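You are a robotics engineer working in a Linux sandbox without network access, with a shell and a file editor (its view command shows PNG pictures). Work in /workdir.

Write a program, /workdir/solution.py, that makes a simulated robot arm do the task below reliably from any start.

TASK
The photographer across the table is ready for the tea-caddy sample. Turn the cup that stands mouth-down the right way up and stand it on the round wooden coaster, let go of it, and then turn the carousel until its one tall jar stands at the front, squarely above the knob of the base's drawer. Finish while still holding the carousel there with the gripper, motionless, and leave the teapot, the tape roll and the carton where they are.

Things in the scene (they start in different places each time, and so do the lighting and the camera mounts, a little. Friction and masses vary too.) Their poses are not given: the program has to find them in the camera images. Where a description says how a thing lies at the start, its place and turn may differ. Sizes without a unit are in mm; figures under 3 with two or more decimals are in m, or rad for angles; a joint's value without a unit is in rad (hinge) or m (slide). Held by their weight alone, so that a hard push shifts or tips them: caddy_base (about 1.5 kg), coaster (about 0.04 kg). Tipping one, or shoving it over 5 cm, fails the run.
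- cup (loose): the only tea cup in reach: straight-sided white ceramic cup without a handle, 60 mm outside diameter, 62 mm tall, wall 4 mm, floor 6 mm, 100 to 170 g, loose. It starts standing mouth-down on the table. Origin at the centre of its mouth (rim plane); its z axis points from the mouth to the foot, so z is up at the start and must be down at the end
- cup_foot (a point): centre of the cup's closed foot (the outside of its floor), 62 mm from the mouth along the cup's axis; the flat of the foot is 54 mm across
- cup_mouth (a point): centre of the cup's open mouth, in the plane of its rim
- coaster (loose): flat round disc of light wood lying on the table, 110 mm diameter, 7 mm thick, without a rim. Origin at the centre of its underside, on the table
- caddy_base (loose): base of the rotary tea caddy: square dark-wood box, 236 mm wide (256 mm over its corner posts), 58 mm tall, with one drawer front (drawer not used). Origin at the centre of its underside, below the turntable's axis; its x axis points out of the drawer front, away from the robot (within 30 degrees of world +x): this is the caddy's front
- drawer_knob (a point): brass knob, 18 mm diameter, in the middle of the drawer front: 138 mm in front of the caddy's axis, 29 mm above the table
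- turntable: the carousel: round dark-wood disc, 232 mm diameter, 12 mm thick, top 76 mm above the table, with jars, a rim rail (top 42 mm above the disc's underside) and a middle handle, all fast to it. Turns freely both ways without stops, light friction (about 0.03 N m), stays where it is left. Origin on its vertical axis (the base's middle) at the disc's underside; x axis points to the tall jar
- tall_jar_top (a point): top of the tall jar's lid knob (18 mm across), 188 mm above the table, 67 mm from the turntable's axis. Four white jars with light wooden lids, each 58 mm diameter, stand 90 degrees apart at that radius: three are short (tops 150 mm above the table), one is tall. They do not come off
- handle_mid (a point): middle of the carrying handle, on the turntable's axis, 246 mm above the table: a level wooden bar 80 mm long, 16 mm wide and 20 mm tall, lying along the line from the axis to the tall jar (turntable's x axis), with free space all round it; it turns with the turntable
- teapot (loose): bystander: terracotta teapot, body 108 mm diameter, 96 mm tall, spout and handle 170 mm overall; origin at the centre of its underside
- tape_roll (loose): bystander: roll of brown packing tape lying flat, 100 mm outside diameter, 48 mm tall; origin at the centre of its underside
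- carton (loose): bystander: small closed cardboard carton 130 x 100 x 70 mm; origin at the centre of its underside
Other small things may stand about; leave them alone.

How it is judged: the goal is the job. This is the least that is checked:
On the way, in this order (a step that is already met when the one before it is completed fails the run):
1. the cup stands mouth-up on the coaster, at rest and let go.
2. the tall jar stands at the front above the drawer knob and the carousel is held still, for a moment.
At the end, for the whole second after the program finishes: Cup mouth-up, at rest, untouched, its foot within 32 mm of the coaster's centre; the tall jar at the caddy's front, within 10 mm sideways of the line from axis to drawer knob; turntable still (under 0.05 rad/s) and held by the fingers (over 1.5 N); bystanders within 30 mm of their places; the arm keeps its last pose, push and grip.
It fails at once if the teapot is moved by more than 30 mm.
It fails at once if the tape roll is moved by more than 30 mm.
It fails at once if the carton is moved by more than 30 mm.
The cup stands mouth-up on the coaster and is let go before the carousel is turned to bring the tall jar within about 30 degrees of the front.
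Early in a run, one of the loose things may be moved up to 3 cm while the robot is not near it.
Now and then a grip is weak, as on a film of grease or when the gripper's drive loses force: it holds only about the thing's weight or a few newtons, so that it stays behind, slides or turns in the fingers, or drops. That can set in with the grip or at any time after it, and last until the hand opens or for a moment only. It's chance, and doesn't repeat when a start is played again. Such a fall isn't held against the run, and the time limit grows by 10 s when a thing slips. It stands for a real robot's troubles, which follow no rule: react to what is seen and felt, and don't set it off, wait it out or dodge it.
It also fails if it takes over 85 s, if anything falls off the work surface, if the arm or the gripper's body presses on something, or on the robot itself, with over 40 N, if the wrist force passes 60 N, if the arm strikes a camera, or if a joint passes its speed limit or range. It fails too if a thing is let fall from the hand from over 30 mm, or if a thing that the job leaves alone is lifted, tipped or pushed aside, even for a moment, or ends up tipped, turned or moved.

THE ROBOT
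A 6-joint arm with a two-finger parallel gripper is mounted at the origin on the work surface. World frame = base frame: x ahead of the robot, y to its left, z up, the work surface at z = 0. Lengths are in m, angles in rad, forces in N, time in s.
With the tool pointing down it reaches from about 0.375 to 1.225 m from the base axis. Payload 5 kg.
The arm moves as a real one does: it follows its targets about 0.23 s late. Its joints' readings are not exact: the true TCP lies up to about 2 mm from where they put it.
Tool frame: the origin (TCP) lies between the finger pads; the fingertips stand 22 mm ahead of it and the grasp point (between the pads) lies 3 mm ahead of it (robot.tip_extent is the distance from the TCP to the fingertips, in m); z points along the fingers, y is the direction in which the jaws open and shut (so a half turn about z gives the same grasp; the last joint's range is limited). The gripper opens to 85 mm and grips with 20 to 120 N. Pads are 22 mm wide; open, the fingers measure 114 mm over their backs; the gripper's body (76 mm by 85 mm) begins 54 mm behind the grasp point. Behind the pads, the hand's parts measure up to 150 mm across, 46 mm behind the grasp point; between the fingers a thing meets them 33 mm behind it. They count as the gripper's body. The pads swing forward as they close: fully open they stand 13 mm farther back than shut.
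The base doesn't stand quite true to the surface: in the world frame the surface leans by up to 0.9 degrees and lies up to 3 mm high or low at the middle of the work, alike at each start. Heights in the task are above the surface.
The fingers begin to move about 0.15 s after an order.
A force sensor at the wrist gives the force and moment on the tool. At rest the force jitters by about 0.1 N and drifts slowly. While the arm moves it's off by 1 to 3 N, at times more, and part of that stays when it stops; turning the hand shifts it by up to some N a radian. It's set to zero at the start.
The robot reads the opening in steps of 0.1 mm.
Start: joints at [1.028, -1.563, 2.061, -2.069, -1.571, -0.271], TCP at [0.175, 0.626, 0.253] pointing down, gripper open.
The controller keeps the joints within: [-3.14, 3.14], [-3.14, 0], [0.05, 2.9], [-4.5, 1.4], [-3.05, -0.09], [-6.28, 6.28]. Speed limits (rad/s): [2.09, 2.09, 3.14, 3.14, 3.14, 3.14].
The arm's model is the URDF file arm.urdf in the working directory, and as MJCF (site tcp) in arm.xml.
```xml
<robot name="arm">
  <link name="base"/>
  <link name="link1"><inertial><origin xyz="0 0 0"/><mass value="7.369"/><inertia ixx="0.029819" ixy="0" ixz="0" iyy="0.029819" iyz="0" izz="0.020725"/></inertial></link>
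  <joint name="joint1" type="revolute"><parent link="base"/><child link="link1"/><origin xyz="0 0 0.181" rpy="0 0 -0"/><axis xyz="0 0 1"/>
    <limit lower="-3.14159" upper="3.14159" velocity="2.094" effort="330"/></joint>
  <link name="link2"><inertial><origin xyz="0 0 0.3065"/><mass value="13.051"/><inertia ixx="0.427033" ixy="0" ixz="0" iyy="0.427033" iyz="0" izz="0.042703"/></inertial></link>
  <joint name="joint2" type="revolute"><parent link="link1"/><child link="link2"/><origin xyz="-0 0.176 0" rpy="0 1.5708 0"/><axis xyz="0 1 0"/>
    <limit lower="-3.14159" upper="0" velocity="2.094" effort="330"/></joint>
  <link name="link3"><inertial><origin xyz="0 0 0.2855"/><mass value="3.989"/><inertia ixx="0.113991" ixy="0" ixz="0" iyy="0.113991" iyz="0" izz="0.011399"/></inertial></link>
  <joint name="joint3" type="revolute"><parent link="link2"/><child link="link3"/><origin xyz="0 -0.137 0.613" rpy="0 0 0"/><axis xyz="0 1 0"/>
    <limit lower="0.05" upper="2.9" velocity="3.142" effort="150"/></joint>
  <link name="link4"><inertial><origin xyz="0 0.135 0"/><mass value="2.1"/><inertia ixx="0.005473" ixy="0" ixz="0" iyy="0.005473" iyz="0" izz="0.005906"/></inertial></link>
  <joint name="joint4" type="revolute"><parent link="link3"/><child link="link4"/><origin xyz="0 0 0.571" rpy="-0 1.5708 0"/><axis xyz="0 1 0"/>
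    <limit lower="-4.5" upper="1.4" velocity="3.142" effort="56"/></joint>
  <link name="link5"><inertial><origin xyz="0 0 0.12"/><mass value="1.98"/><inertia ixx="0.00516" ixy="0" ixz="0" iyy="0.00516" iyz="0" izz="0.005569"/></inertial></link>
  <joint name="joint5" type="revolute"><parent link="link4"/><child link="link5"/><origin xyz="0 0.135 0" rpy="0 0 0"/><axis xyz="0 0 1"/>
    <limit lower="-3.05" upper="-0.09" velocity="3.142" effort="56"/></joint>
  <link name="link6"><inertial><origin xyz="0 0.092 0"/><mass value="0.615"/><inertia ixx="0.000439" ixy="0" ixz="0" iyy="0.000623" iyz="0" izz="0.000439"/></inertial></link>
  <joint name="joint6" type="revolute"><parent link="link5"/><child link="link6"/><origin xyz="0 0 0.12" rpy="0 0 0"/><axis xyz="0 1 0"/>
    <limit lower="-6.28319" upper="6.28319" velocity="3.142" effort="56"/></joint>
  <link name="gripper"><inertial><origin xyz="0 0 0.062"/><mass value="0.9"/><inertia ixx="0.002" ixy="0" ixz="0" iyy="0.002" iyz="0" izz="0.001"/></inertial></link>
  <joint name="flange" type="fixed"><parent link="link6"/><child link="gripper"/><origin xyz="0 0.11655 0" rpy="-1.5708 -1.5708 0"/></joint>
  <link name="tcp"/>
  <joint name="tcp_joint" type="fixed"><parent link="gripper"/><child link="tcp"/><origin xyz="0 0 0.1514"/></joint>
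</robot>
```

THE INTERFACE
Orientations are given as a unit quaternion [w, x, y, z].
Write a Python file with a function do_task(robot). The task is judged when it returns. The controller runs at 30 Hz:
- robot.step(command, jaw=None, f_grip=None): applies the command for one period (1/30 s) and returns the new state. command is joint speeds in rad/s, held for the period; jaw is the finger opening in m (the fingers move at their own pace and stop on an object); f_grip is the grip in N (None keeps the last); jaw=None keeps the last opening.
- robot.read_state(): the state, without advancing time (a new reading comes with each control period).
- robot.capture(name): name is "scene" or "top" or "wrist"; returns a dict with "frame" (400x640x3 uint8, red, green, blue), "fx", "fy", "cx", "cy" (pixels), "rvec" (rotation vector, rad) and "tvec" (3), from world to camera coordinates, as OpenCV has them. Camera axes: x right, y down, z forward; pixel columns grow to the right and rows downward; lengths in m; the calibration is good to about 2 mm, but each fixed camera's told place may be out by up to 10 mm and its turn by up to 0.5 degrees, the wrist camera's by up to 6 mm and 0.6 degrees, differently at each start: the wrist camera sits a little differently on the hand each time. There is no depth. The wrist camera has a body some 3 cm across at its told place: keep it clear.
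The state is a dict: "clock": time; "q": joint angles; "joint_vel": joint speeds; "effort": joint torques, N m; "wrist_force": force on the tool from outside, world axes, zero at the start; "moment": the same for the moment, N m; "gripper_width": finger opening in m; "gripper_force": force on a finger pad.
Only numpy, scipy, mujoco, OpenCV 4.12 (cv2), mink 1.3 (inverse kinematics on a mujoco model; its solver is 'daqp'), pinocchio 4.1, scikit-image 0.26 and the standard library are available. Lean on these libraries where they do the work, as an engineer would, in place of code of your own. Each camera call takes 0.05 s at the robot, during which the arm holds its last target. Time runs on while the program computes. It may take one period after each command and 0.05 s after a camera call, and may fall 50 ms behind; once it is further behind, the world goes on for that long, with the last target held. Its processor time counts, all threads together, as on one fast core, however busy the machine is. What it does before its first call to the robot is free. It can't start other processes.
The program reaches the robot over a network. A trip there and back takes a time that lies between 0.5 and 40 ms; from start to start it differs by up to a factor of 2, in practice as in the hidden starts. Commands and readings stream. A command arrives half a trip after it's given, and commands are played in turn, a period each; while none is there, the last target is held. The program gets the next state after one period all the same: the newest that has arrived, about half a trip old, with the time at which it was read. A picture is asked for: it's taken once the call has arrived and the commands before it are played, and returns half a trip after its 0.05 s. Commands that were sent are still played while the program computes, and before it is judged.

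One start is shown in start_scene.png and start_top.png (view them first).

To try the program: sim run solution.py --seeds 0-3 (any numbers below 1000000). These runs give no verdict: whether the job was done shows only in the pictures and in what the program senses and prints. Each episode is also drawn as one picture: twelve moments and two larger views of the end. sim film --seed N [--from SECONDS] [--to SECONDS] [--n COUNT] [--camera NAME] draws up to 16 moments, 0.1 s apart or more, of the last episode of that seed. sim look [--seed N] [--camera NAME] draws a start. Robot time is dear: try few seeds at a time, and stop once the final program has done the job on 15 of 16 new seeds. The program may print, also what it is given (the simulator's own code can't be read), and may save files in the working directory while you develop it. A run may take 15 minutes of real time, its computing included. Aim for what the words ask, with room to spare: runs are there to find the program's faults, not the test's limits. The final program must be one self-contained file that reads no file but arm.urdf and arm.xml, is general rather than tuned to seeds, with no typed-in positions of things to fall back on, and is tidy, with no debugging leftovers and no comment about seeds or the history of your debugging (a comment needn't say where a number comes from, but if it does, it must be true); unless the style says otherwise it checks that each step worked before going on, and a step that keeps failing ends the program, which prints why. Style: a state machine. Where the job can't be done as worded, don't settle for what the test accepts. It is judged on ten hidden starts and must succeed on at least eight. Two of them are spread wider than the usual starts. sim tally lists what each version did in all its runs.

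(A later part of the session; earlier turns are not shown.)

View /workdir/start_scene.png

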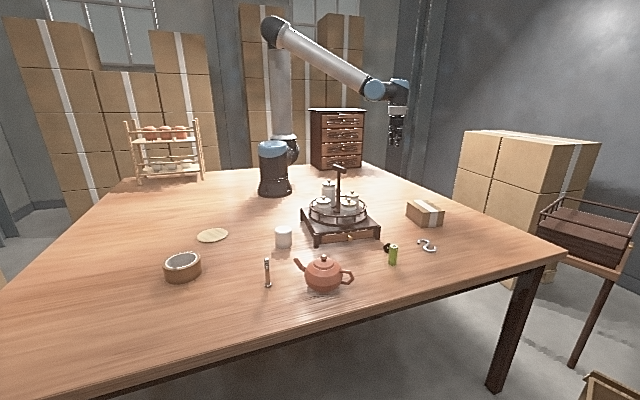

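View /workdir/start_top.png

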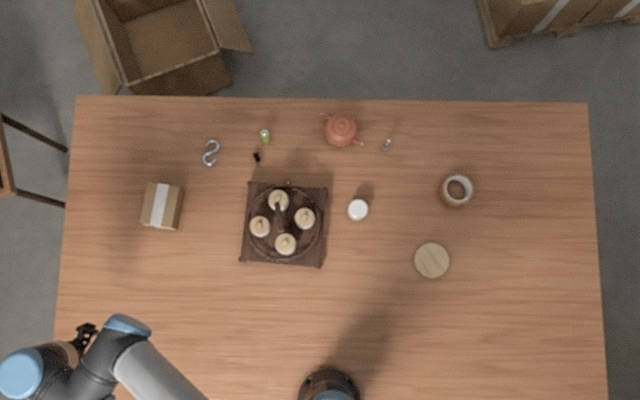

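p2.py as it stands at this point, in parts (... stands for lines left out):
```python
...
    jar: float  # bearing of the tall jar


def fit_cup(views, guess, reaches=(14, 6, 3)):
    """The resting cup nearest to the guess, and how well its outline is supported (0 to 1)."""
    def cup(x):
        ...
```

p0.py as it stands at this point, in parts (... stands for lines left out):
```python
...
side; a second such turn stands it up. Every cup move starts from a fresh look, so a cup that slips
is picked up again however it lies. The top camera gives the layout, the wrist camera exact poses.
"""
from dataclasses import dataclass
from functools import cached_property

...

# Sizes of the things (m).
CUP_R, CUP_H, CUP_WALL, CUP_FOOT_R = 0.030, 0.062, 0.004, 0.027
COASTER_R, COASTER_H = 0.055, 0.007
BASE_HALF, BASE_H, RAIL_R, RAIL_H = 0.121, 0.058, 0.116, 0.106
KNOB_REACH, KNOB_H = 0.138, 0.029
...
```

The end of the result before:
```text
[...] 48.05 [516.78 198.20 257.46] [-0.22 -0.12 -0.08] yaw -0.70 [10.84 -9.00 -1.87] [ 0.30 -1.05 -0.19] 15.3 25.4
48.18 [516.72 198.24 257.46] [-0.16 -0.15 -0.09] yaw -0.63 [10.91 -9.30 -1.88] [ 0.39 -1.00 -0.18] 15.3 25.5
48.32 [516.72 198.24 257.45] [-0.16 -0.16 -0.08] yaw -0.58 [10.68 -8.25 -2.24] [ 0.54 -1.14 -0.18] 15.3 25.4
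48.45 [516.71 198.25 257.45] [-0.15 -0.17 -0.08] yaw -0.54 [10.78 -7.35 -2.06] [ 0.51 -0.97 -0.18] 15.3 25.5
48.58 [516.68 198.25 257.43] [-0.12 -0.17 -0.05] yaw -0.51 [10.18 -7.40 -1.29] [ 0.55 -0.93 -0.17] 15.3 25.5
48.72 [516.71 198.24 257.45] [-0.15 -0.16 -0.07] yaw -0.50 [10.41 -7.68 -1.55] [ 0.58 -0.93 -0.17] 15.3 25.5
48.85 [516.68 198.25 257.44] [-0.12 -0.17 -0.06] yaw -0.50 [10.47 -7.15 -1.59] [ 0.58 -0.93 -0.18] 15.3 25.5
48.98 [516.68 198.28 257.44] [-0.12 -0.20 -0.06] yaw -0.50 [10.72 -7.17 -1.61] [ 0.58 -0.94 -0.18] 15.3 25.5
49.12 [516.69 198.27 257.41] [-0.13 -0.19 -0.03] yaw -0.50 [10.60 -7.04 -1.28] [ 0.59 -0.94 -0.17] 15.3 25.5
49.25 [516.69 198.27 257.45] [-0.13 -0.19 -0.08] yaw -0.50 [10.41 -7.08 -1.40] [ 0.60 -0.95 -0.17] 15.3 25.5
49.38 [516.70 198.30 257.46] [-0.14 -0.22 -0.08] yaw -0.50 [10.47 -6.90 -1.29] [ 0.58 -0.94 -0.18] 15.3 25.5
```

```bash
cd /workdir; cat > t4.py <<'E'
from solution import *
import pickle
c0=pickle.load(open('data/e1.pkl','rb'))[0][0]
rows=[];ims=[]
for i in range(8,56):
    c=dict(c0); c['frame']=cv2.imread(f'pics/look_{i}.png')[...,::-1].copy()
    v=View(c,[]); cad,jar=spot_caddy(v); cup=spot_cup(v,cad); co=spot_coaster(v,cad)
    g=rectify(v,v.grey,.03); g2=g-cv2.medianBlur(np.uint8(np.clip(g*100+100,0,255)),15)/100+1
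    near=~away_from(np.array([.80,-.16]),.05)&away_from(cup,.06)&away_from(co,.07)
    bare=(GRID[...,0]>.25)&(GRID[...,0]<.6)&(GRID[...,1]<.3)&(GRID[...,1]>-.38)&away_from(cad,.2)&away_from(cup,.07)&away_from(co,.08)
    rows.append([i,g[near].max(),g2[near].max(),g[bare].max(),g2[bare].max()])
np.set_printoptions(precision=2,suppress=True); print(np.array(rows))
E
python t4.py
```

```text
[[ 8.    0.64  0.64  0.14  0.06]
 [ 9.    0.59  0.55  0.52  0.51]
 [10.    0.65  0.57  0.09  0.08]
 [11.    0.41  0.37  0.11  0.07]
 [12.    0.05  0.16  0.17  0.17]
 [13.    0.63  0.65  0.17  0.08]
 [14.    0.6   0.53  0.1   0.07]
 [15.    0.54  0.4   0.11  0.06]
 [16.    0.67  0.58  0.13  0.13]
 [17.    0.56  0.5   0.09  0.06]
 [18.    0.66  0.59  0.09  0.09]
 [19.    0.69  0.73  0.12  0.07]
 [20.    0.64  0.59  0.14  0.1 ]
 [21.    0.62  0.54  0.21  0.09]
 [22.    0.69  0.71  0.25  0.17]
 [23.    0.52  0.5   0.14  0.06]
 [24.    0.46  0.43  0.12  0.09]
 [25.    0.11  0.15  0.23  0.15]
 [26.    0.46  0.42  0.12  0.06]
 [27.    0.05  0.04  0.1   0.07]
 [28.    0.68  0.51  0.11  0.12]
 [29.    0.64  0.56  0.12  0.11]
 [30.    0.63  0.55  0.19  0.06]
 [31.    0.68  0.56  0.31  0.2 ]
 [32.    0.51  0.46  0.13  0.12]
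 [33.    0.6   0.57  0.13  0.06]
 [34.    0.01  0.06  0.11  0.07]
 [35.    0.57  0.53  0.12  0.06]
 [36.    0.08  0.15  0.12  0.08]
 [37.    0.63  0.55  0.1   0.09]
 [38.    0.1   0.05  0.07  0.08]
 [39.    0.22  0.06  0.64  0.56]
 [40.    0.06  0.04  0.17  0.07]
 [41.    0.39  0.37  0.2   0.06]
 [42.    0.62  0.57  0.56  0.52]
 [43.    0.05  0.08  0.09  0.07]
 [44.    0.08  0.07  0.12  0.08]
 [45.    0.03  0.06  0.16  0.09]
 [46.    0.07  0.09  0.46  0.37]
 [47.    0.6   0.55  0.14  0.07]
 [48.    0.52  0.5   0.14  0.1 ]
 [49.    0.71  0.62  0.17  0.1 ]
 [50.    0.06  0.09  0.1   0.07]
 [51.    0.06  0.13  0.1   0.1 ]
 [52.    0.62  0.57  0.1   0.08]
 [53.    0.58  0.53  0.1   0.07]
 [54.    0.61  0.53  0.14  0.06]
 [55.    0.69  0.61  0.13  0.12]]
```

```bash
cd /workdir; python - <<'E'
s=open('p1.py').read()
def rep(a,b):
    global s
    assert a in s, a
    s=s.replace(a,b)
rep('''    return cv2.remap(image, grid, None, cv2.INTER_LINEAR).reshape(pixels.shape[:-1])''',
'''    return cv2.remap(image, grid, None, cv2.INTER_LINEAR).reshape(pixels.shape[:-1] + image.shape[2:])''')
rep('''EDGE_STEP = {"grey": 0.07, "yellow": 0.012, "lid": 0.12, "dark": 0.15}''',
'''# The least drop of each cue across an edge. For "log" a change of any colour, either way, counts.
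EDGE_STEP = {"grey": 0.07, "yellow": 0.012, "lid": 0.12, "dark": 0.15, "log": 0.07}''')
rep('''        step = profile[:, :-4] - profile[:, 4:]
''','''        step = profile[:, :-4] - profile[:, 4:]
        if step.ndim == 3:
            step = np.linalg.norm(step, axis=2)
''')
rep('''        return np.sum((self.points(pixels) - self.edges) * self.normals, axis=1)[self.found]
''','''        return np.sum((self.points(pixels) - self.edges) * self.normals, axis=1)[self.found]

    def support(self, pixels, tolerance):
        """The share of the visible outline that lies on an edge."""
        return np.sum(np.abs(self.gaps(pixels)) < tolerance) / max(self.seen.sum(), 16)
''')
rep('''            shapes = model(start + z * spread)
            return np.concatenate([o.gaps(s[2]) for o, s in zip(outlines, shapes)] + [z])

        z = least_squares(residuals, z, loss="cauchy", f_scale=reach / 3, max_nfev=4).x
    x = start + z * spread
    support = []
    for view, cue, pixels in model(x):
        outline = Outline(view, cue, pixels, 3)
        support.append(np.sum(np.abs(outline.gaps(pixels)) < 1.8) / max(outline.seen.sum(), 16))
    return x, np.array(support)
''','''            gaps = np.concatenate([o.gaps(shape[2]) for o, shape in zip(outlines, model(start + z * spread))])
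            return np.concatenate([gaps / np.hypot(1.0, 3 * gaps / reach) ** 0.75, z])  # far edges count less

        z = least_squares(residuals, z, max_nfev=4).x
    x = start + z * spread
    return x, np.array([Outline(*shape, 3).support(shape[2], 1.8) for shape in model(x)])
''')
rep('''def spot_cup(view, caddy):''','''def spot_cup(view, allowed):''')
rep("return best_cell(score, away_from(caddy, BASE_HALF), 0.4)","return best_cell(score, allowed, 0.3)")
rep('''def spot_coaster(view, caddy):''','''def spot_coaster(view, allowed):
    """The coaster, told from the carton and the tape roll by having no white on it."""''')
rep("away_from(caddy, BASE_HALF) & ~stripe, 0.012)","allowed & clear & ~white, 0.012)")
rep('''    stripe = cv2.dilate(''','''    clear = cv2.erode(rectify(view, view.visible, COASTER_H), np.ones((31, 31))) > 0
    white = cv2.dilate(''')
a=s.index("def spot_clutter")
s=s[:a]+'''def spot_clutter(view):
    """The cells of GRID that show something other than bare table."""
    yellow, grey, dark = (rectify(view, cue, 0.03) for cue in (view.yellow, view.grey, view.dark))
    seen = rectify(view, view.visible, 0.03) > 0
    bare = seen & IN_REACH & (np.abs(grey) < 0.3)
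    yellow = cv2.blur(yellow, (3, 3))
    surround = cv2.medianBlur(np.uint8(np.clip(100 + 100 * grey, 0, 255)), 15) / 100 - 1
    return seen & ((np.abs(yellow - np.median(yellow[bare])) > 0.03) | (grey > 0.65) | (grey - surround > 0.24)
                   | (dark - np.median(dark[bare]) > 1.2))


def map_table(view, caddy):
    """The clutter other than caddy, cup and coaster, and the places of the cup and the coaster."""
    allowed = away_from(caddy.centre, BASE_HALF + 0.015)
    cup, coaster = spot_cup(view, allowed), spot_coaster(view, allowed)
    clutter = spot_clutter(view) & ~caddy_cells(view, caddy)
    for point, radius in ((cup, CUP_R + 0.024), (coaster, COASTER_R + 0.014)):
        if point is not None:
            clutter &= away_from(point, radius)
    return clutter, cup, coaster


'''
open('p1.py','w').write(s)

s=open('p2.py').read()
a=s.index("def fit_cup")
s=s[:a]+'''def fit_cup(view, guess, reaches=(14, 6, 3)):
    """The resting cup nearest to the guess, and how well its outline is supported (0 to 1)."""
    def cup(x):
        return Cup(x[:3], heading(x[3]) if guess.lying else np.sign(guess.axis[2]) * UP)

    def model(x):
        return [(view, "grey", view.project(cup_shape(x[:3], cup(x).axis)))]

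    x, support = fit_outlines(model, [*guess.centre, bearing(guess.axis)], [0.02, 0.02, 0.0015, 0.4], reaches)
    return cup(x), support[0]


def fit_any_cup(view, centre):
    """The cup near centre, standing or lying any way; which end is its mouth is left open."""
    def merit(fit):
        pixels = view.project(cup_shape(fit[0].centre, fit[0].axis))
        return fit[1] + Outline(view, "grey", pixels, 3).support(pixels, 0.9)

    axes = [-UP] + [heading(k * np.pi / 6) for k in range(6)]
    return max((fit_cup(view, Cup(centre, axis), (20, 8, 3)) for axis in axes), key=merit)


def hollowness(view, centre, outward):
    """How much the cup's end that faces the given way looks like a mouth: darker and more uneven than a foot."""
    end = centre + outward * CUP_H / 2
    brightness = view.log[..., 2]
    inside = sample(brightness, view.project(np.vstack([ring(end, r, outward) for r in (0.008, 0.015, 0.021)])))
    rim = sample(brightness, view.project(ring(end, CUP_R - CUP_WALL / 2, outward)))
    print("hollow", np.percentile(inside, [10, 50, 90]), np.percentile(rim, [10, 50, 90]))
    return np.median(rim) - np.percentile(inside, 25)


def cup_support(view, cup):
    """How well the cup's outline shows where it is expected, even where its glaze mirrors the table."""
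    pixels = view.project(cup_shape(cup.centre, cup.axis))
    return Outline(view, "log", pixels, 9, count=96).support(pixels, 3.0)


def fit_coaster(view, guess):
    def model(x):
        return [(view, "yellow", view.project(disc_shape(x, x[2] + COASTER_H, COASTER_R, COASTER_H)))]

    x, support = fit_outlines(model, at_height(guess, 0.0), [0.03, 0.03, 0.001], (40, 20, 8, 3))
    return at_height(x, 0.0), support[0]


def lid_model(view, centre, jar):
    return [(view, "lid", view.project(lid)) for lid in lid_shapes(centre, jar)]


def fit_lids(view, centre, jar):
    """The carousel's axis and the tall jar's bearing nearest to the guess, and the lids' mean support."""
    x, support = fit_outlines(lambda x: lid_model(view, x[:3], x[3]), [*centre, jar],
                              [0.02, 0.02, 0.002, 0.15], (16, 6, 3))
    return x[:3], x[3], support.mean()


def calibrate_on_lids(views, centre, jar):
    """From wrist pictures taken from opposite sides: the axis, the tall jar's bearing and the mount's error."""
    fits = max(([fit_lids(view, centre, jar + k * np.pi / 2) for view in views] for k in range(4)),
               key=lambda fits: sum(fit[2] for fit in fits))

    def model(x):
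        lean = rotation([x[10], x[11], 0.0])
        lids = [(lid - x[:3]) @ lean.T + x[:3] for lid in lid_shapes(x[:3], x[3])]
        for view in views:
            view.correct(x[4:10])
        return [(view, "lid", view.project(lid)) for view in views for lid in lids]

    start = [*np.mean([fit[0] for fit in fits], axis=0), fits[0][1], *np.zeros(8)]
    spread = [0.01, 0.01, 0.002, 0.05] + [0.002] * 3 + [0.003] * 3 + [0.008] * 2
    x, support = fit_outlines(model, start, spread, (12, 6, 3))
    print("cal", x * 1e3, support)
    handle = x[:3] + BAR_Z * np.array([x[11], -x[10], 0.0])
    return handle, x[3], x[4:10], support.mean()


def fit_front(view, centre, front):
    """The bearing of the drawer knob, from the base's outline, and whether the brass knob shows there."""
    x, _ = fit_outlines(lambda x: [(view, "dark", view.project(base_shape(centre, x[0])))], [front], [0.03], (6, 3))
    knob = centre + KNOB_REACH * heading(x[0]) + KNOB_H * UP
    inside, outside = (sample(view.yellow, view.project(ring(knob, r))) for r in (0.004, 0.022))
    return x[0], inside.max() - np.median(outside) > 0.05


'''
open('p2.py','w').write(s)

s=open('p3.py').read()
rep('''def steps_between(start, goal):
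    change = np.abs(goal - start)
    return np.linspace(0, 1, 4 + int(change[:3].sum() / 0.04 + change[3:].sum() / 0.25))[:, None]


def line(start, goal):
    return start + steps_between(start, goal) * (goal - start)
''','''def steps_along(*poses):
    change = np.abs(np.diff(poses, axis=0)).sum(axis=0)
    return np.linspace(0, 1, 4 + int(change[:3].sum() / 0.04 + change[3:].sum() / 0.25))[:, None]


def line(start, goal):
    return start + steps_along(start, goal) * (goal - start)
''')
rep("s = steps_between(raised(start, -height), goal)","s = steps_along(start, a, b, goal)")
rep('''    def step(self, q=None''','''    def force_guard(self, limit):
        """A test that turns true once the wrist force has changed by more than limit."""
        rest = self.state["wrist_force"]
        return lambda: np.linalg.norm(self.state["wrist_force"] - rest) > limit

    def step(self, q=None''')
rep('''    def set_jaw(''','''    def lower_until_touch(self, distance):
        """Creep straight down, at most distance; on contact, take back the target's lead and return True."""
        forces = [self.wait(0.1)[2]]
        for _ in range(int(distance / (TOUCH_SPEED * DT))):
            self.step_to(raised(self.pose, -TOUCH_SPEED * DT))
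            forces.append(self.state["wrist_force"][2])
            if forces[-1] - np.median(forces[-30:]) > TOUCH_FORCE:
                self.step_to(pose_of(at_height(self.pose, self.tool[0][2]), *self.pose[3:]))
                return True
        return False

    def set_jaw(''')
rep("OPEN = 0.085\n","OPEN = 0.085\nTOUCH_SPEED, TOUCH_FORCE = 0.008, 2.5\n")
rep("WRIST_REACH = (0.385, 1.15)","WRIST_REACH = (0.33, 1.15)  # of the wrist from the base axis")
rep("np.where(spare > 0, 0.03 + 0.3 * spare, spare))","0.5 * spare)")
rep('''        self.caddy, self.coaster = caddy, coaster
''','''        self.caddy, self.coaster = caddy, coaster
''')
rep('''    def clearance(self, centres, radii):
        """Least gap between a set of spheres (last axis but one) and the obstacles."""
        gaps = [np.hypot(np.maximum(distance, 0), np.maximum(centres[..., 2] - height, 0))
                for distance, height in self.footprints(centres[..., :2])]
''','''    def clearance(self, centres, radii, cup=None):
        """Least gap between a set of spheres (last axis but one) and the obstacles, the given cup included."""
        gaps = [np.hypot(np.maximum(distance, 0), np.maximum(centres[..., 2] - height, 0))
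                for distance, height in self.footprints(centres[..., :2])]
        if cup is not None:
            gaps.append(np.linalg.norm(centres - cup.centre, axis=-1) - CUP_CORNER)
''')
rep("def hand_clearance(self, poses, spheres=HAND):","def hand_clearance(self, poses, spheres=HAND, cup=None):")
rep("self.clearance(centres, spheres[:, 3]), 0.5","self.clearance(centres, spheres[:, 3], cup), 0.5")
rep('''    def free_radius(''','''    def access(self, poses):
        """Clearance of the hand at each pose and on its straight way in and out."""
        return np.min([self.hand_clearance(backed_off(poses, k * STANDOFF / 2)) for k in range(3)], axis=0)

    def free_radius(''')
rep("ROOMY = 0.045","STANDOFF = 0.07  # length of the straight way in to the cup\nROOMY = 0.045")
open('p3.py','w').write(s)
s=open('p0.py').read()
rep("COASTER_R, COASTER_H","CUP_CORNER = np.hypot(CUP_R, CUP_H / 2)\nCOASTER_R, COASTER_H")
open('p0.py','w').write(s)
E
cat > p4.py <<'E'
# ---------------------------------------------------------------------------------- the job

CUP_GRIP, HANDLE_GRIP = 40.0, 25.0
GRIP_ALONG, GRIP_SHORT = 0.015, 0.004  # from the cup's centre: along its axis, and back along the fingers
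CARRY_Z = 0.060  # height of the cup's centre in the air: low, so that a cup that slips has little way to fall
CADDY_LOOK_Z, CUP_LOOK_Z = 0.37, 0.19
SUPPORTED = 0.6  # share of an outline that must lie on edges for a fit to be believed
HOLLOW = 0.10
CUP_TOLERANCE, JAR_TOLERANCE = 0.018, np.radians(2.0)
YIELD_FORCE, YIELD_GAIN, YIELD_LIMIT = 1.2, 0.0004, 0.006  # dead band (N), m/s per N, travel (m)


def cup_grip(cup, yaw, lean):
    """The hand pose that grips the cup across its axis, near the end that faces the hand."""
    pose = pose_of(cup.centre, yaw, lean)
    pose[:3] -= GRIP_ALONG * np.clip(np.sqrt(2) * tool_axes(pose)[:, 2] @ cup.axis, -1, 1) * cup.axis
    return backed_off(pose, GRIP_SHORT)


def holding(held, centre, yaw, lean):
    """The hand poses that put the centre of the cup, held as given in the tool frame, at centre."""
    yaw, lean, x, y, z = np.broadcast_arrays(yaw, lean, *np.moveaxis(centre, -1, 0))
    poses = np.stack([x, y, z, yaw, lean], axis=-1)
    poses[..., :3] -= tool_axes(poses) @ held.centre
    return poses


def in_world(held, point, axes):
    return Cup(point + axes @ held.centre, axes @ held.axis)


def same_yaws(yaw, period=2 * np.pi):
    """The yaws within the last joint's range that differ from yaw by whole periods."""
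    yaws = wrap(yaw) + period * np.arange(-3, 4)
    return yaws[np.abs(yaws) < 4.8]


class Job:
    """The state machine. Each state is a method that returns the next state, or None when done."""

    MAX_SETBACKS = 4

    def __init__(self, robot):
        self.arm = Arm(robot)
        self.setbacks = Counter()
        self.scene = None
        self.cup = None  # where the cup was last seen or put
        self.cup_touched = False
        self.held = None  # the cup in the tool frame, while it is gripped
        self.sensor_bias = np.zeros(3)  # the part of the force reading that turns with the hand
        self.handle_rest = self.handle_yield = None

    def run(self):
        state = self.survey
        while state is not None:
            print(f"{self.arm.state['clock']:5.1f} s  {state.__name__}")
            state = state()

    def setback(self, reason, next_state):
        """Note a step that did not work; one that keeps failing ends the job."""
        self.setbacks[reason] += 1
        if self.setbacks[reason] >= self.MAX_SETBACKS:
            raise Failure(f"{reason}, {self.MAX_SETBACKS} times")
        print(f"         {reason}")
        return next_state

    # ------------------------------------------------------------------ getting about

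    def travel(self, goal, speed=0.6, stop_if=None):
        """Go to goal on the lowest arch that keeps clear of everything."""
        arm, scene = self.arm, self.scene
        if self.held is None:
            spheres, cup = HAND, self.cup
        else:
            spheres, cup = np.vstack([[*self.held.centre, CUP_CORNER], HAND]), None
        ends = scene.hand_clearance(np.array([arm.pose, goal]), spheres, cup)
        wanted = min(0.035, ends.min() - 0.004)
        best, best_gap = None, min(wanted, 0.0) - 0.004
        for height in (0.0, 0.1, 0.14, 0.18, 0.24, 0.32, 0.42, 0.55, 0.7):
            path = arch(arm.pose, goal, height)
            gap = scene.hand_clearance(path, spheres, cup).min()
            if gap > best_gap + 0.002:
                links = np.array([arm.link_spheres(q) for q in arm.joint_path(path)])
                gap = min(gap, scene.clearance(links[:, FOREARM:, :3], links[:, FOREARM:, 3]).min() + 0.02)
            if gap > best_gap + 0.002:
                best, best_gap = path, gap
            if best_gap >= wanted - 0.002:
                break
        if best is None:
            raise Failure(f"there is no clear way to {goal.round(2)}")
        return arm.follow(best, speed, stop_if)

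    def turning_time(self, yaw):
        return 0.6 * np.abs(yaw - self.arm.pose[3])

    def look_at(self, point, z, yaws=YAWS, lean=0.0, ahead=0.0, extra_cost=0.0):
        """Take a wrist picture of the point from TCP height z or above, at the handiest of the given yaws."""
        poses = np.array([[pose_of(at_height(point, z + more) + ahead * heading(yaw), yaw, lean) for yaw in yaws]
                          for more in (0.0, 0.06, 0.12)])
        cost = (tightness(self.scene.hand_clearance(poses)) + self.turning_time(poses[..., 3])
                + 8 * poses[..., 2] + extra_cost)
        self.travel(poses.reshape(-1, 5)[np.argmin(cost)])
        self.arm.settle()
        return self.arm.wrist_view()

    # ------------------------------------------------------------------ finding things

    def survey(self):
        """Map the table from above; calibrate wrist camera and force sensor over the caddy, at opposite yaws."""
        arm = self.arm
        top = arm.top_view()
        centre, jar = spot_caddy(top)
        centre, yaw = spot_base(top, centre)
        caddy = Caddy(centre, spot_front(top, centre, yaw), jar)
        clutter, cup, coaster = map_table(top, caddy)
        if cup is None or coaster is None:
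            return self.setback("the cup or the coaster is not in the top camera's picture", self.survey)
        self.scene = Scene(clutter, caddy, coaster)
        self.cup = Cup(at_height(cup, CUP_H / 2), -UP)
        self.lookout = arm.pose
        self.first_map = clutter
        return self.calibrate

    def calibrate(self):
        arm, caddy = self.arm, self.scene.caddy
        views, forces = [], []
        for yaw in (np.pi / 2, -np.pi / 2):
            views.append(self.look_at(caddy.centre, CADDY_LOOK_Z, [yaw], ahead=-0.025))
            forces.append(arm.wait(0.15))
        centre, jar, mount_error, support = calibrate_on_lids(views, caddy.centre, caddy.jar)
        if support < SUPPORTED:
            return self.setback("the jars' lids are not where the top camera showed them", self.calibrate)
        arm.mount_error = mount_error
        self.sensor_bias = tool_axes(arm.pose).T @ at_height(forces[1] - forces[0], 0.0) / 2

        # Map again, in case something has been moved, and take out the top camera's error.
        clutter, cup, coaster = map_table(arm.top_view(), caddy)
        print("maps", self.cup.centre, cup, self.scene.coaster, coaster)
        self.top_error = at_height(caddy.centre - centre, 0.0)
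        cup = self.cup.centre if cup is None else cup
        coaster = self.scene.coaster if coaster is None else coaster
        self.scene = Scene(shifted(clutter | self.first_map, self.top_error), Caddy(centre, caddy.front, jar),
                           coaster - self.top_error)
        self.cup = Cup(at_height(cup - self.top_error, CUP_H / 2), -UP)
        return self.find_cup

    def cup_cells(self):
        """The cells of GRID on which the cup could be."""
        return self.scene.clearance(np.dstack([GRID, 0 * GRID[..., 0]])[..., None, :], 0.0) > 0.005

    def coaster_offset(self, point):
        return np.linalg.norm((point - self.scene.coaster)[:2])

    def surface_under(self, point):
        return COASTER_H if self.coaster_offset(point) < COASTER_R else 0.0

    def see_coaster(self, view):
        coaster, support = fit_coaster(view, self.scene.coaster)
        print("coaster", (coaster - self.scene.coaster) * 1e3, support)
        if support > SUPPORTED and self.coaster_offset(coaster) < 0.06:
            self.scene.coaster = coaster

    def find_cup(self):
        """Look at the cup from above, with the coaster in view if it can be, and work out how the cup rests."""
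        ahead = np.array([heading(yaw) for yaw in YAWS]) @ (self.scene.coaster - self.cup.centre)
        view = self.look_at(self.cup.centre, CUP_LOOK_Z, extra_cost=1.0 * (np.abs(ahead - 0.03) > 0.07))
        self.see_coaster(view)
        place = spot_cup(view, self.cup_cells() & ~away_from(self.cup.centre, 0.25))
        if place is None:
            return self.setback("the cup is not below the hand", self.search_for_cup)
        place = at_height(place, self.surface_under(place) + CUP_H / 2)
        if np.linalg.norm(place - self.cup.centre) > 0.07:
            self.cup = Cup(place, self.cup.axis)
            return self.setback("the cup has moved", self.find_cup)
        if self.cup_touched:
            cup, support = fit_any_cup(view, place)
        else:
            cup, support = fit_cup(view, Cup(place, -UP), (20, 8, 3))
        print(cup, support, (cup.centre - self.cup.centre) * 1e3)
        if support < SUPPORTED - 0.1:
            return self.setback("the cup's outline is unclear", self.search_for_cup)
        if cup.lying:
            self.cup = Cup(cup.centre, cup.axis * (1 if cup.axis @ self.cup.axis >= 0 else -1))
            return self.find_mouth
        mouth_up = hollowness(view, cup.centre, UP) > HOLLOW and self.cup_touched
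        self.cup = Cup(cup.centre, UP if mouth_up else -UP)
        if mouth_up and self.coaster_offset(cup.centre) < CUP_TOLERANCE:
            return self.find_jar
        return self.grip_cup

    def find_mouth(self):
        """Look into one end of the lying cup to tell its mouth from its foot."""
        centre = self.cup.centre
        view = self.look_at(centre, CUP_LOOK_Z - 0.04, same_yaws(bearing(self.cup.axis), np.pi), lean=-0.35, ahead=0.11)
        cup, support = fit_cup(view, self.cup, (20, 8, 3))
        print(cup, support)
        if support < SUPPORTED - 0.1 or abs(cup.axis @ self.cup.axis) < 0.9:
            return self.setback("the lying cup does not look the same from the side", self.find_cup)
        near_end = cup.axis * np.sign(cup.axis @ (view.eye - centre))
        self.cup = Cup(cup.centre, near_end if hollowness(view, cup.centre, near_end) > HOLLOW else -near_end)
        return self.grip_cup

    def search_for_cup(self):
        """Take the arm out of the top camera's way and find the cup again."""
        self.travel(self.lookout, 0.8)
        place = spot_cup(self.arm.top_view(), shifted(self.cup_cells(), -self.top_error))
        if place is None:
            return self.setback("the cup is not in the top camera's picture", self.search_for_cup)
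        self.cup = Cup(at_height(place - self.top_error, CUP_H / 2), self.cup.axis)
        return self.find_cup

    # ------------------------------------------------------------------ moving the cup

    def choose_grip(self):
        """A leaning grip, from which the cup can be turned, or else an upright one that only moves it."""
        cup = self.cup
        if cup.lying:
            options = [(yaw, LEAN) for yaw in same_yaws(bearing(-cup.axis))]
            options += [(yaw, 0.0) for yaw in same_yaws(bearing(cup.axis), np.pi)]
        else:
            options = [(yaw, lean) for yaw in YAWS for lean in ([0.0] if cup.upright else [LEAN, 0.0])]
        poses = np.array([cup_grip(cup, *option) for option in options])
        gaps = self.scene.access(poses)
        best = np.argmin(tightness(gaps) + self.turning_time(poses[:, 3]) + 9 * (poses[:, 4] == 0))
        print("grip", poses[best], gaps[best])
        if gaps[best] < 0:
            raise Failure("there is no room for the hand beside the cup")
        return poses[best]

    def grip_cup(self):
        arm = self.arm
        pose = self.choose_grip()
        self.travel(backed_off(pose, STANDOFF))
        arm.settle(0.004)
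        for _ in range(12):
            cup, support = fit_cup(arm.wrist_view(), self.cup)
            print(cup, support, (cup.centre - self.cup.centre) * 1e3)
            if support < SUPPORTED or abs(cup.axis @ self.cup.axis) < 0.95:
                return self.setback("the cup does not rest as expected", self.find_cup)
            moved = np.linalg.norm((cup.centre - self.cup.centre)[:2])
            self.cup = Cup(at_height(cup.centre, self.cup.centre[2]), cup.axis)
            if moved < 0.002:
                break
            arm.wait(0.15)
        else:
            return self.setback("the cup keeps rolling", self.find_cup)
        self.cup = cup
        yaw = pose[3] + (wrap(2 * (bearing(cup.axis) - pose[3])) / 2 if cup.lying else 0.0)
        grip = cup_grip(cup, yaw, pose[4])
        if np.linalg.norm(grip[:3] - pose[:3]) > 0.015:
            return self.setback("the cup has moved", self.grip_cup)

        self.cup_touched = True
        if not arm.follow(np.vstack([line(arm.pose, grip)]), 0.13, arm.force_guard(10.0)):
            return self.setback("the hand bumped on its way to the cup", self.let_go)
        arm.settle(0.005)
        arm.set_jaw(0.0, CUP_GRIP)
        if not self.fingers_on_cup():
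            return self.setback("the fingers did not close on the cup", self.let_go)
        gripped, support = fit_cup(arm.wrist_view(), cup, (10, 5, 3))
        print(gripped, support, (gripped.centre - self.cup.centre) * 1e3)
        cup = gripped if support > SUPPORTED else cup
        point, axes = arm.tool
        self.held = Cup(axes.T @ (cup.centre - point), axes.T @ cup.axis)
        return self.lift_cup

    def fingers_on_cup(self):
        return abs(self.arm.width - 2 * CUP_R) < 0.005

    def cup_lost(self):
        return not self.fingers_on_cup()

    def grip_weak(self):
        return self.cup_lost() or self.arm.state["gripper_force"] < CUP_GRIP / 2

    def carried(self):
        """The held cup at the hand's target pose."""
        return in_world(self.held, self.arm.pose[:3], tool_axes(self.arm.pose))

    def if_still_held(self, next_state):
        """Go on to next_state if fingers and camera agree that the cup sits as it was gripped."""
        arm = self.arm
        arm.settle(0.01)
        self.view = arm.wrist_view()
        self.cup = self.carried()
        if self.cup_lost():
            return self.setback("the cup slipped out of the fingers", self.let_go)
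        support = cup_support(self.view, in_world(self.held, *arm.tool))
        print("held", support, arm.state["gripper_force"])
        if self.grip_weak() or support < 0.45:
            return self.setback("the cup is slipping in the fingers", self.put_cup_back)
        return next_state

    def lift_cup(self):
        arm = self.arm
        arm.move(raised(arm.pose, max(CARRY_Z - self.carried().centre[2], 0.02)), 0.1, self.grip_weak)
        return self.if_still_held(self.carry_to_coaster if self.cup.upright else self.carry_to_patch)

    def route_cost(self, goals):
        """The cost of carrying the cup straight to each goal: turning, and passing close to things."""
        way = self.arm.pose + np.linspace(0.15, 0.85, 5).reshape(-1, *[1] * goals.ndim) * (goals - self.arm.pose)
        spheres = np.vstack([[*self.held.centre, CUP_CORNER], HAND])
        gaps = self.scene.hand_clearance(way, spheres).min(axis=0)
        return self.turning_time(goals[..., 3]) + 0.25 * tightness(np.maximum(gaps, 0))

    def carry_to_patch(self):
        """Take the cup to a clear patch of table, at a yaw that lets the hand lean either way there."""
        arm, scene, here = self.arm, self.scene, self.carried().centre
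        spots = np.vstack([here[:2], GRID[::6, ::6][IN_REACH[::6, ::6]]])
        cost = (6 * np.linalg.norm(spots - here[:2], axis=1) + 2 * np.linalg.norm(spots - scene.coaster[:2], axis=1)
                + tightness(scene.free_radius(spots) - 0.05))
        cost[0] -= 1.0
        nearest = np.argsort(cost)[:80]
        centres = np.column_stack([spots[nearest], np.full(len(nearest), CUP_R)])[:, None]
        yaws = np.append(YAWS[::2], arm.pose[3])
        gaps = np.minimum(*(scene.access(holding(self.held, centres, yaws, lean)) for lean in (-LEAN, LEAN)))
        goals = holding(self.held, centres + (CARRY_Z - CUP_R) * UP, yaws, arm.pose[4])
        total = cost[nearest, None] + tightness(gaps) + self.route_cost(goals)
        best = np.unravel_index(np.argmin(total), total.shape)
        print("spot", goals[best], gaps[best], total[best])
        if total[best] > 500:
            raise Failure("there is no clear patch of table to turn the cup on")
        next_state = self.turn_cup if arm.pose[4] > LEAN / 2 else self.set_cup_down
        if best[0] == np.argmin(nearest) and nearest[best[0]] == 0 and best[1] == len(yaws) - 1:
            return next_state
        self.travel(goals[best], 0.25, self.cup_lost)
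        return self.if_still_held(next_state)

    def turn_cup(self):
        """Swing the hand over about the cup's centre, which turns the cup by a quarter."""
        arm = self.arm
        swing = holding(self.held, self.carried().centre, arm.pose[3], np.linspace(arm.pose[4], -LEAN, 10))
        if not arm.follow(swing, 0.3, self.grip_weak):
            return self.if_still_held(self.turn_cup)
        return self.if_still_held(self.carry_to_coaster if self.carried().upright else self.set_cup_down)

    def carry_to_coaster(self):
        arm, scene = self.arm, self.scene
        yaws = np.append(YAWS, arm.pose[3])
        poses = holding(self.held, scene.coaster + (COASTER_H + CUP_H / 2) * UP, yaws, arm.pose[4])
        gaps = scene.access(poses)
        goals = raised(poses, CARRY_Z - COASTER_H - CUP_H / 2)
        best = np.argmin(tightness(gaps) + self.route_cost(goals))
        print("place", goals[best], gaps[best])
        if gaps[best] < 0:
            raise Failure("there is no room for the hand beside the coaster")
        self.travel(goals[best], 0.25, self.cup_lost)
        return self.if_still_held(self.centre_on_coaster)

    def centre_on_coaster(self):
        self.see_coaster(self.view)
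        offset = at_height(self.scene.coaster - self.carried().centre, 0.0)
        if np.linalg.norm(offset) < 0.005:
            return self.set_cup_down
        self.arm.move(self.arm.pose + [*offset, 0, 0], 0.1, self.cup_lost)
        return self.if_still_held(self.set_cup_down)

    def drop_height(self):
        cup = self.carried()
        return cup.centre[2] - cup.depth - self.surface_under(cup.centre)

    def set_cup_down(self):
        arm = self.arm
        arm.move(raised(arm.pose, 0.006 - self.drop_height()), 0.07, arm.force_guard(8.0))
        arm.settle(0.003)
        touched = arm.lower_until_touch(self.drop_height() + 0.010)
        print("touch", touched, self.drop_height())
        if not touched or self.cup_lost():
            return self.setback("the cup did not touch down as expected", self.let_go)
        self.release()
        return self.grip_cup if self.cup.lying else self.find_cup

    def put_cup_back(self):
        """Lower a cup that no longer sits as it was gripped, feeling for the table all the way."""
        self.arm.lower_until_touch(self.drop_height() + 0.003)
        return self.let_go

    def let_go(self):
        self.release()
        return self.find_cup

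    def release(self):
        """Open the hand and draw it back from the cup."""
        arm = self.arm
        if self.held is not None:
            cup = self.carried()
            self.cup = Cup(at_height(cup.centre, self.surface_under(cup.centre) + CUP_H / 2), cup.axis)
        self.held = None
        arm.set_jaw(OPEN)
        arm.move(backed_off(arm.pose, STANDOFF), 0.2)

    # ------------------------------------------------------------------ turning the carousel

    def find_jar(self):
        """Look at the carousel from above the tall jar, with the fingers already square to the handle."""
        caddy = self.scene.caddy
        turn = wrap(caddy.front - caddy.jar)
        yaws = same_yaws(caddy.jar)
        view = self.look_at(caddy.centre, CADDY_LOOK_Z, yaws[np.abs(yaws + turn) < 5.2], ahead=-0.025)
        centre, jar, support = fit_lids(view, caddy.centre, caddy.jar)
        print(centre - caddy.centre, jar - caddy.jar, support)
        if support < SUPPORTED + 0.1:
            centre, jar, support = max((fit_lids(view, caddy.centre, caddy.jar + k * np.pi / 8) for k in range(16)),
                                       key=lambda fit: fit[2])
        if support < SUPPORTED:
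            return self.setback("the jars' lids are unclear", self.find_jar)
        turned, caddy.jar = abs(wrap(jar - caddy.jar)), jar
        if np.linalg.norm(centre - caddy.centre) > 0.004:
            caddy.centre = centre
        if turned > 0.3:
            return self.setback("the carousel has turned", self.find_jar)
        return self.grip_handle

    def step_yielding(self, pose, **gripper):
        """One step to pose, shifted so as to give way to the handle and not rock or drag the caddy."""
        arm = self.arm
        force = arm.state["wrist_force"] - arm.tool[1] @ self.sensor_bias - self.handle_rest
        excess = force * max(1 - YIELD_FORCE / max(np.linalg.norm(force), 1e-6), 0.0)
        self.handle_yield = np.clip(self.handle_yield + YIELD_GAIN * DT * excess, -YIELD_LIMIT, YIELD_LIMIT)
        arm.step_to(pose + [*self.handle_yield, 0, 0], **gripper)
        self.handle_pose = pose
        self.dbg = getattr(self, "dbg", []) + [force]

    def handle_held(self):
        return abs(self.arm.width - BAR_WIDTH) < 0.003 and self.arm.state["gripper_force"] > HANDLE_GRIP / 2

    def grip_handle(self):
        arm, caddy = self.arm, self.scene.caddy
        yaw = arm.pose[3] + wrap(caddy.jar - arm.pose[3])
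        pose = pose_of(caddy.centre + (BAR_Z + 0.010) * UP, yaw)  # the fingertips end at the bar's underside
        arm.step(jaw=0.055)
        if not arm.follow(arch(arm.pose, pose, pose[2] + 0.07), 0.16, arm.force_guard(10.0)):
            return self.setback("the hand bumped on its way to the handle", self.release_handle)
        arm.settle()
        arm.set_jaw(BAR_WIDTH + 0.009, HANDLE_GRIP)
        self.handle_rest = arm.wait(0.2) - arm.tool[1] @ self.sensor_bias
        self.handle_yield = np.zeros(3)
        for width in np.linspace(BAR_WIDTH + 0.006, BAR_WIDTH - 0.002, 36):
            self.step_yielding(pose, jaw=width)
        for _ in range(15):
            self.step_yielding(pose, jaw=0.0)
        print("handle", self.handle_yield * 1e3, np.abs(self.dbg).max(0), self.dbg[-1]); self.dbg = []
        if not self.handle_held():
            return self.setback("the fingers have no firm hold of the handle", self.release_handle)
        return self.turn_carousel

    def turn_carousel(self):
        caddy, start = self.scene.caddy, self.handle_pose
        jar, turn = caddy.jar, wrap(caddy.front - caddy.jar)
        u = np.linspace(0, 1, int((0.8 + abs(turn) / 0.65) / DT))
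        for angle in turn * (3 * u ** 2 - 2 * u ** 3):
            self.step_yielding(start + [0, 0, 0, angle, 0])
            caddy.jar = jar + angle
            if abs(self.arm.width - BAR_WIDTH) > 0.005:
                self.arm.wait(0.5)
                return self.setback("the handle twisted in the fingers", self.release_handle)
        return self.confirm

    def confirm(self):
        """Let everything come to rest, then see that the tall jar is over the knob and the handle is held."""
        arm, caddy = self.arm, self.scene.caddy
        for _ in range(24):
            self.step_yielding(self.handle_pose)
        print("turn", self.handle_yield * 1e3, np.abs(self.dbg).max(0), self.dbg[-1]); self.dbg = []
        arm.wait(0.3)
        view = arm.wrist_view()
        centre, jar, support = fit_lids(view, caddy.centre, caddy.jar)
        front, knob_shows = fit_front(view, centre, caddy.front)
        print(centre - caddy.centre, jar - caddy.jar, support, front - caddy.front, knob_shows)
        if support < SUPPORTED - 0.1:
            return self.setback("the jars are not where the hand turned them", self.release_handle)
        caddy.jar, caddy.front = jar, front
        arm.wait(0.2)
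        if not self.handle_held():
            return self.setback("the fingers have no firm hold of the handle", self.release_handle)
        if not knob_shows:
            caddy.front = wrap(front - np.sign(front) * np.pi / 2)
            if abs(caddy.front) > np.radians(60):
                raise Failure("the drawer knob does not show below the tall jar")
            return self.setback("the drawer knob is not on this side", self.turn_carousel)
        if abs(wrap(jar - front)) > JAR_TOLERANCE:
            return self.setback("the tall jar is not square above the knob", self.turn_carousel)
        print(f"Done: the cup stands {1000 * self.coaster_offset(self.cup.centre):.0f} mm from the coaster's centre, "
              f"the tall jar {1000 * JAR_RING * abs(wrap(jar - front)):.1f} mm from the knob's line.")
        return None

    def release_handle(self):
        self.arm.set_jaw(OPEN)
        self.arm.move(pose_of(at_height(self.arm.pose, CADDY_LOOK_Z), *self.arm.pose[3:]), 0.25)
        return self.find_jar


def do_task(robot):
    try:
        Job(robot).run()
    except Failure as failure:
        print(f"Stopped: {failure}.")
E
sed -i 's/^from dataclasses/from collections import Counter\nfrom dataclasses/' p0.py
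sed -i 's/^OPEN = 0.085/OPEN = 0.085\nFOREARM = 15  # first of the link spheres beyond the elbow/' p3.py
cat > forget.py <<'E'

_sd = Job.set_cup_down
def set_cup_down(self):
    n = _sd(self)
    if self.cup.lying and n == self.grip_cup:
        self.look_at(self.cup.centre, CUP_LOOK_Z - 0.04, same_yaws(bearing(self.cup.axis)), lean=-0.35, ahead=0.11)
        return self.find_cup
    return n
Job.set_cup_down = set_cup_down
E
echo 'cat dev.py forget.py > dev_forget.py' >> build.sh
sh build.sh; sim run dev_forget.py --seeds 1-3
```

```text
seed 1: ran (19.79 s, 0.45 s of it while the program computed)
  peaks (forces smoothed over 0.04 s; joint_speed as a share of its limit): {'wrist_N': 18.34, 'joint_speed': 0.74}
  printed:
      0.0 s  survey
      0.0 s  calibrate
    cal [ 483.4191  315.6957    1.5374 2715.2086   -4.2708    2.5567    0.7719   -1.2523   -3.8288   -0.4228   -8.6663    3.0118] [1.     1.     0.6875 1.     0.6458 1.     1.     1.    ]
    maps [ 0.5   -0.098  0.031] [ 0.492 -0.11   0.   ] [ 0.464 -0.218  0.   ] [ 0.464 -0.218  0.   ]
      5.8 s  find_cup
    coaster [-4.119  -4.4603  0.    ] 1.0
    Cup(centre=array([ 0.4987, -0.1332,  0.0304]), axis=array([-0., -0., -1.])) 0.9375 [-4.9482 -7.7046 -0.6137]
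    hollow [5.2252 5.2322 5.2402] [4.9139 4.9824 5.0927]
      8.3 s  grip_cup
    grip [ 0.4978 -0.1305  0.0482 -1.2217  0.7854] 0.04827322957477462
    Cup(centre=array([ 0.4988, -0.1326,  0.0299]), axis=array([-0., -0., -1.])) 1.0 [ 0.0364  0.5846 -0.4757]
    Cup(centre=array([ 0.4988, -0.1324,  0.0299]), axis=array([-0., -0., -1.])) 0.875 [0.0413 0.1742 0.0198]
     11.8 s  lift_cup
    held 0.8275862068965517 42.99108378589153
     12.6 s  carry_to_patch
    spot [ 0.4592 -0.0556  0.0781 -1.2217  0.7854] 0.041231194380838415 0.9551746415509168
    held 1.0 43.017296958714724
     13.6 s  turn_cup
    held 1.0 43.16381424665451
     15.6 s  set_cup_down
    touch True -0.00047831772187955854
    Stopped: there is no clear way to [ 0.42  0.05  0.15 -4.36 -0.35]
    data/r005_619.pkl
seed 2: ran (54.18 s, 0.72 s of it while the program computed)
  peaks (forces smoothed over 0.04 s; joint_speed as a share of its limit): {'wrist_N': 16.65, 'joint_speed': 0.74}
  printed:
      0.0 s  survey
      0.0 s  calibrate
    cal [ 548.0333  261.7917    0.1314 3198.4819    1.0688    4.0123    1.4121   -1.2915    0.3806    0.4655   -4.7933    1.421 ] [0.9167 1.     0.8958 1.     0.5208 1.     1.     0.8958]
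    maps [ 0.68  -0.078  0.031] [ 0.676 -0.078  0.   ] [ 0.472 -0.286  0.   ] [ 0.48  -0.258  0.   ]
      6.1 s  find_cup
    coaster [-1.1971 -1.3827  0.    ] 0.9032258064516129
    Cup(centre=array([ 0.669 , -0.0797,  0.0298]), axis=array([-0., -0., -1.])) 0.9583333333333334 [ 4.3406  0.4322 -1.2405]
    hollow [5.2935 5.3046 5.3109] [4.9431 4.9892 5.1911]
      8.3 s  grip_cup
    grip [ 0.6661 -0.0797  0.0476  0.      0.7854] 0.04200000000000001
    Cup(centre=array([ 0.6677, -0.0783,  0.0277]), axis=array([-0., -0., -1.])) 1.0 [-1.2368  1.4474 -2.1075]
    Cup(centre=array([ 0.6683, -0.0772,  0.0276]), axis=array([-0., -0., -1.])) 0.875 [ 0.5724  1.1128 -0.0708]
     12.1 s  lift_cup
    held 1.0 43.88974813744426
     12.9 s  carry_to_patch
    spot [ 0.577  -0.1043  0.0782 -0.8727  0.7854] 0.044380092438915955 1.4663279802071973
    held 1.0 43.876750487834215
     14.3 s  turn_cup
    held 1.0 43.85592721402645
     16.3 s  set_cup_down
    touch True -0.00021631550662359542
     22.4 s  find_cup
    coaster [1.501  0.2305 0.    ] 0.9791666666666666
    Cup(centre=array([ 0.5839, -0.1017,  0.0316]), axis=array([-0.6244,  0.7811,  0.    ])) 1.0 [3.9396 4.2518 0.6488]
     23.7 s  find_mouth
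    Cup(centre=array([ 0.5833, -0.1004,  0.031 ]), axis=array([-0.6176,  0.7865,  0.    ])) 1.0
    hollow [4.5879 5.1501 5.2432] [4.8683 5.0661 5.2564]
     25.2 s  grip_cup
    grip [ 0.5723 -0.0864  0.0339 -0.905   0.7854] 0.047856438192320785
    Cup(centre=array([ 0.5855, -0.0998,  0.0293]), axis=array([-0.6162,  0.7876,  0.    ])) 1.0 [ 2.2588  0.6407 -1.7079]
    Cup(centre=array([ 0.5855, -0.0998,  0.0293]), axis=array([-0.6162,  0.7876,  0.    ])) 1.0 [ 0.0001 -0.0597 -1.7453]
    Cup(centre=array([ 0.5867, -0.0989,  0.029 ]), axis=array([-0.5995,  0.8004,  0.    ])) 1.0 [ 1.1891  0.9254 -0.2606]
     30.4 s  lift_cup
    held 1.0 43.13643727451563
     31.2 s  carry_to_patch
    spot [ 0.5746 -0.0858  0.0634 -0.9068  0.7854] 0.04000000000000001 -0.4505803786647131
     31.2 s  turn_cup
    held 0.8717948717948718 43.30800712108612
     33.2 s  carry_to_coaster
    place [ 0.4687 -0.265   0.0777 -1.2217 -0.7854] 0.04716227772214622
    held 0.5897435897435898 43.296571522951126
     35.1 s  centre_on_coaster
    coaster [-1.1695  5.1918  0.    ] 0.6666666666666666
    held 0.7692307692307693 43.29714149236679
     35.4 s  set_cup_down
    touch True 0.0010711363253730543
     37.9 s  find_cup
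    coaster [ 1.6466 -4.4349  0.    ] 0.8125
    Cup(centre=array([ 0.4659, -0.2556,  0.0397]), axis=array([-0., -0., -1.])) 0.9166666666666666 [-1.8428  0.5391  1.6644]
    hollow [4.4707 4.6831 4.8709] [4.9096 5.2014 5.268 ]
     39.4 s  find_jar
    [-0.     -0.0005 -0.0008] 0.000739951543016204 0.875
     42.6 s  grip_handle
    handle [-0.1163  0.8489  0.1704] [1.8521 5.4169 2.3775] [ 0.6963 -1.0203 -0.0635]
     46.6 s  turn_carousel
     51.5 s  confirm
    turn [1.0308 0.5246 0.1567] [3.9668 3.1879 1.2949] [ 0.2841  0.7784 -0.0279]
    [-0.0003  0.     -0.0014] -0.003270121529215686 0.7708333333333334 -0.015417367119992698 True
    Done: the cup stands 6 mm from the coaster's centre, the tall jar 0.8 mm from the knob's line.
    data/r006_090.pkl
seed 3: ran (51.48 s, 0.71 s of it while the program computed)
  peaks (forces smoothed over 0.04 s; joint_speed as a share of its limit): {'wrist_N': 21.79, 'joint_speed': 0.74}
  printed:
      0.0 s  survey
      0.0 s  calibrate
    cal [ 457.5295  235.0644    3.6221 1327.8975   -0.7707    0.2424    0.0261   -0.1199   -2.847    -0.6647   -7.4313    5.9979] [1.     1.     0.6667 1.     0.3333 1.     1.     1.    ]
    maps [ 0.568 -0.342  0.031] [ 0.548 -0.342  0.   ] [ 0.536 -0.11   0.   ] [ 0.536 -0.11   0.   ]
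      6.0 s  find_cup
    coaster [0.7262 1.1638 0.    ] 0.8958333333333334
    Cup(centre=array([ 0.5482, -0.3309,  0.0331]), axis=array([-0., -0., -1.])) 0.9583333333333334 [2.3181 2.7592 2.063 ]
    hollow [5.2499 5.2558 5.2602] [4.7761 4.9872 5.3052]
      8.8 s  grip_cup
    grip [ 0.5482 -0.3281  0.0509 -1.5708  0.7854] 0.04281860213634102
    Cup(centre=array([ 0.5481, -0.3291,  0.0325]), axis=array([-0., -0., -1.])) 0.9583333333333334 [-0.0597  1.8239 -0.6081]
    Cup(centre=array([ 0.5473, -0.3289,  0.0326]), axis=array([-0., -0., -1.])) 0.9375 [-0.8424  0.1297  0.1642]
     12.6 s  lift_cup
    held 0.7 43.09066850692034
     13.2 s  carry_to_patch
    spot [ 0.509  -0.2955  0.0781 -1.5708  0.7854] 0.04909518416651456 0.6973332312815378
    held 1.0 43.10084369033575
     14.0 s  turn_cup
    held 1.0 43.25499627739191
     15.8 s  set_cup_down
    touch True 0.0013817308035207615
     22.6 s  find_cup
    coaster [ 0.1001 -0.7052  0.    ] 1.0
    Cup(centre=array([ 0.5093, -0.2981,  0.0343]), axis=array([-0.001,  1.   ,  0.   ])) 1.0 [ 1.329  -0.1075  3.29  ]
     24.4 s  find_mouth
    Cup(centre=array([ 0.5105, -0.2979,  0.0337]), axis=array([0.0138, 0.9999, 0.    ])) 1.0
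    hollow [4.1883 4.4092 4.8896] [4.6466 4.8493 5.132 ]
     26.2 s  grip_cup
    grip [ 0.5107 -0.2801  0.0365 -1.5846  0.7854] 0.0928256665264304
    Cup(centre=array([ 0.5101, -0.2967,  0.0325]), axis=array([0.0078, 1.    , 0.    ])) 1.0 [-0.4091  1.2557 -1.1617]
    Cup(centre=array([ 0.5094, -0.2963,  0.033 ]), axis=array([-0.0052,  1.    ,  0.    ])) 1.0 [-0.6269  0.4135  0.5018]
     30.9 s  lift_cup
    held 1.0 43.12600236386061
     31.6 s  carry_to_patch
    spot [ 0.5102 -0.2788  0.0627 -1.5786  0.7854] 0.052458637352713354 -0.6068725559050536
     31.6 s  turn_cup
    held 0.9285714285714286 43.296513967216015
     33.5 s  carry_to_coaster
    place [ 0.5354 -0.1039  0.0773 -1.5786 -0.7854] 0.08453650443880545
    held 0.9285714285714286 43.2942970097065
     35.3 s  centre_on_coaster
    coaster [0.0947 1.0457 0.    ] 0.625
     35.3 s  set_cup_down
    touch True 0.0003480807764492102
     37.9 s  find_cup
    coaster [ 0.2489 -2.4234  0.    ] 0.8541666666666666
    Cup(centre=array([ 0.5353, -0.0994,  0.0397]), axis=array([-0., -0., -1.])) 0.875 [0.6254 1.7427 1.7413]
    hollow [4.3454 4.5966 4.7746] [4.9191 5.1899 5.2737]
     39.4 s  find_jar
    [-0.0007 -0.0008  0.0008] 0.00023192572751873364 0.8854166666666666
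     42.0 s  grip_handle
    handle [-0.0814  0.1216  0.0009] [5.234  1.4923 4.9668] [ 1.4713  0.5956 -1.7261]
     46.1 s  turn_carousel
     48.8 s  confirm
    turn [-1.287   1.2889  0.1017] [5.0529 4.0989 3.082 ] [-0.7622  0.3527  0.6673]
    [-0.0003 -0.0003 -0.0007] 0.0019753296252433827 0.8177083333333334 0.012102124443591447 True
    Done: the cup stands 3 mm from the coaster's centre, the tall jar 0.7 mm from the knob's line.
    data/r007_309.pkl
seed 1 drawn, picture: /workdir/pics/film_10_1.png
seed 2 drawn, picture: /workdir/pics/film_10_2.png
seed 3 drawn, picture: /workdir/pics/film_10_3.png
3 run
```

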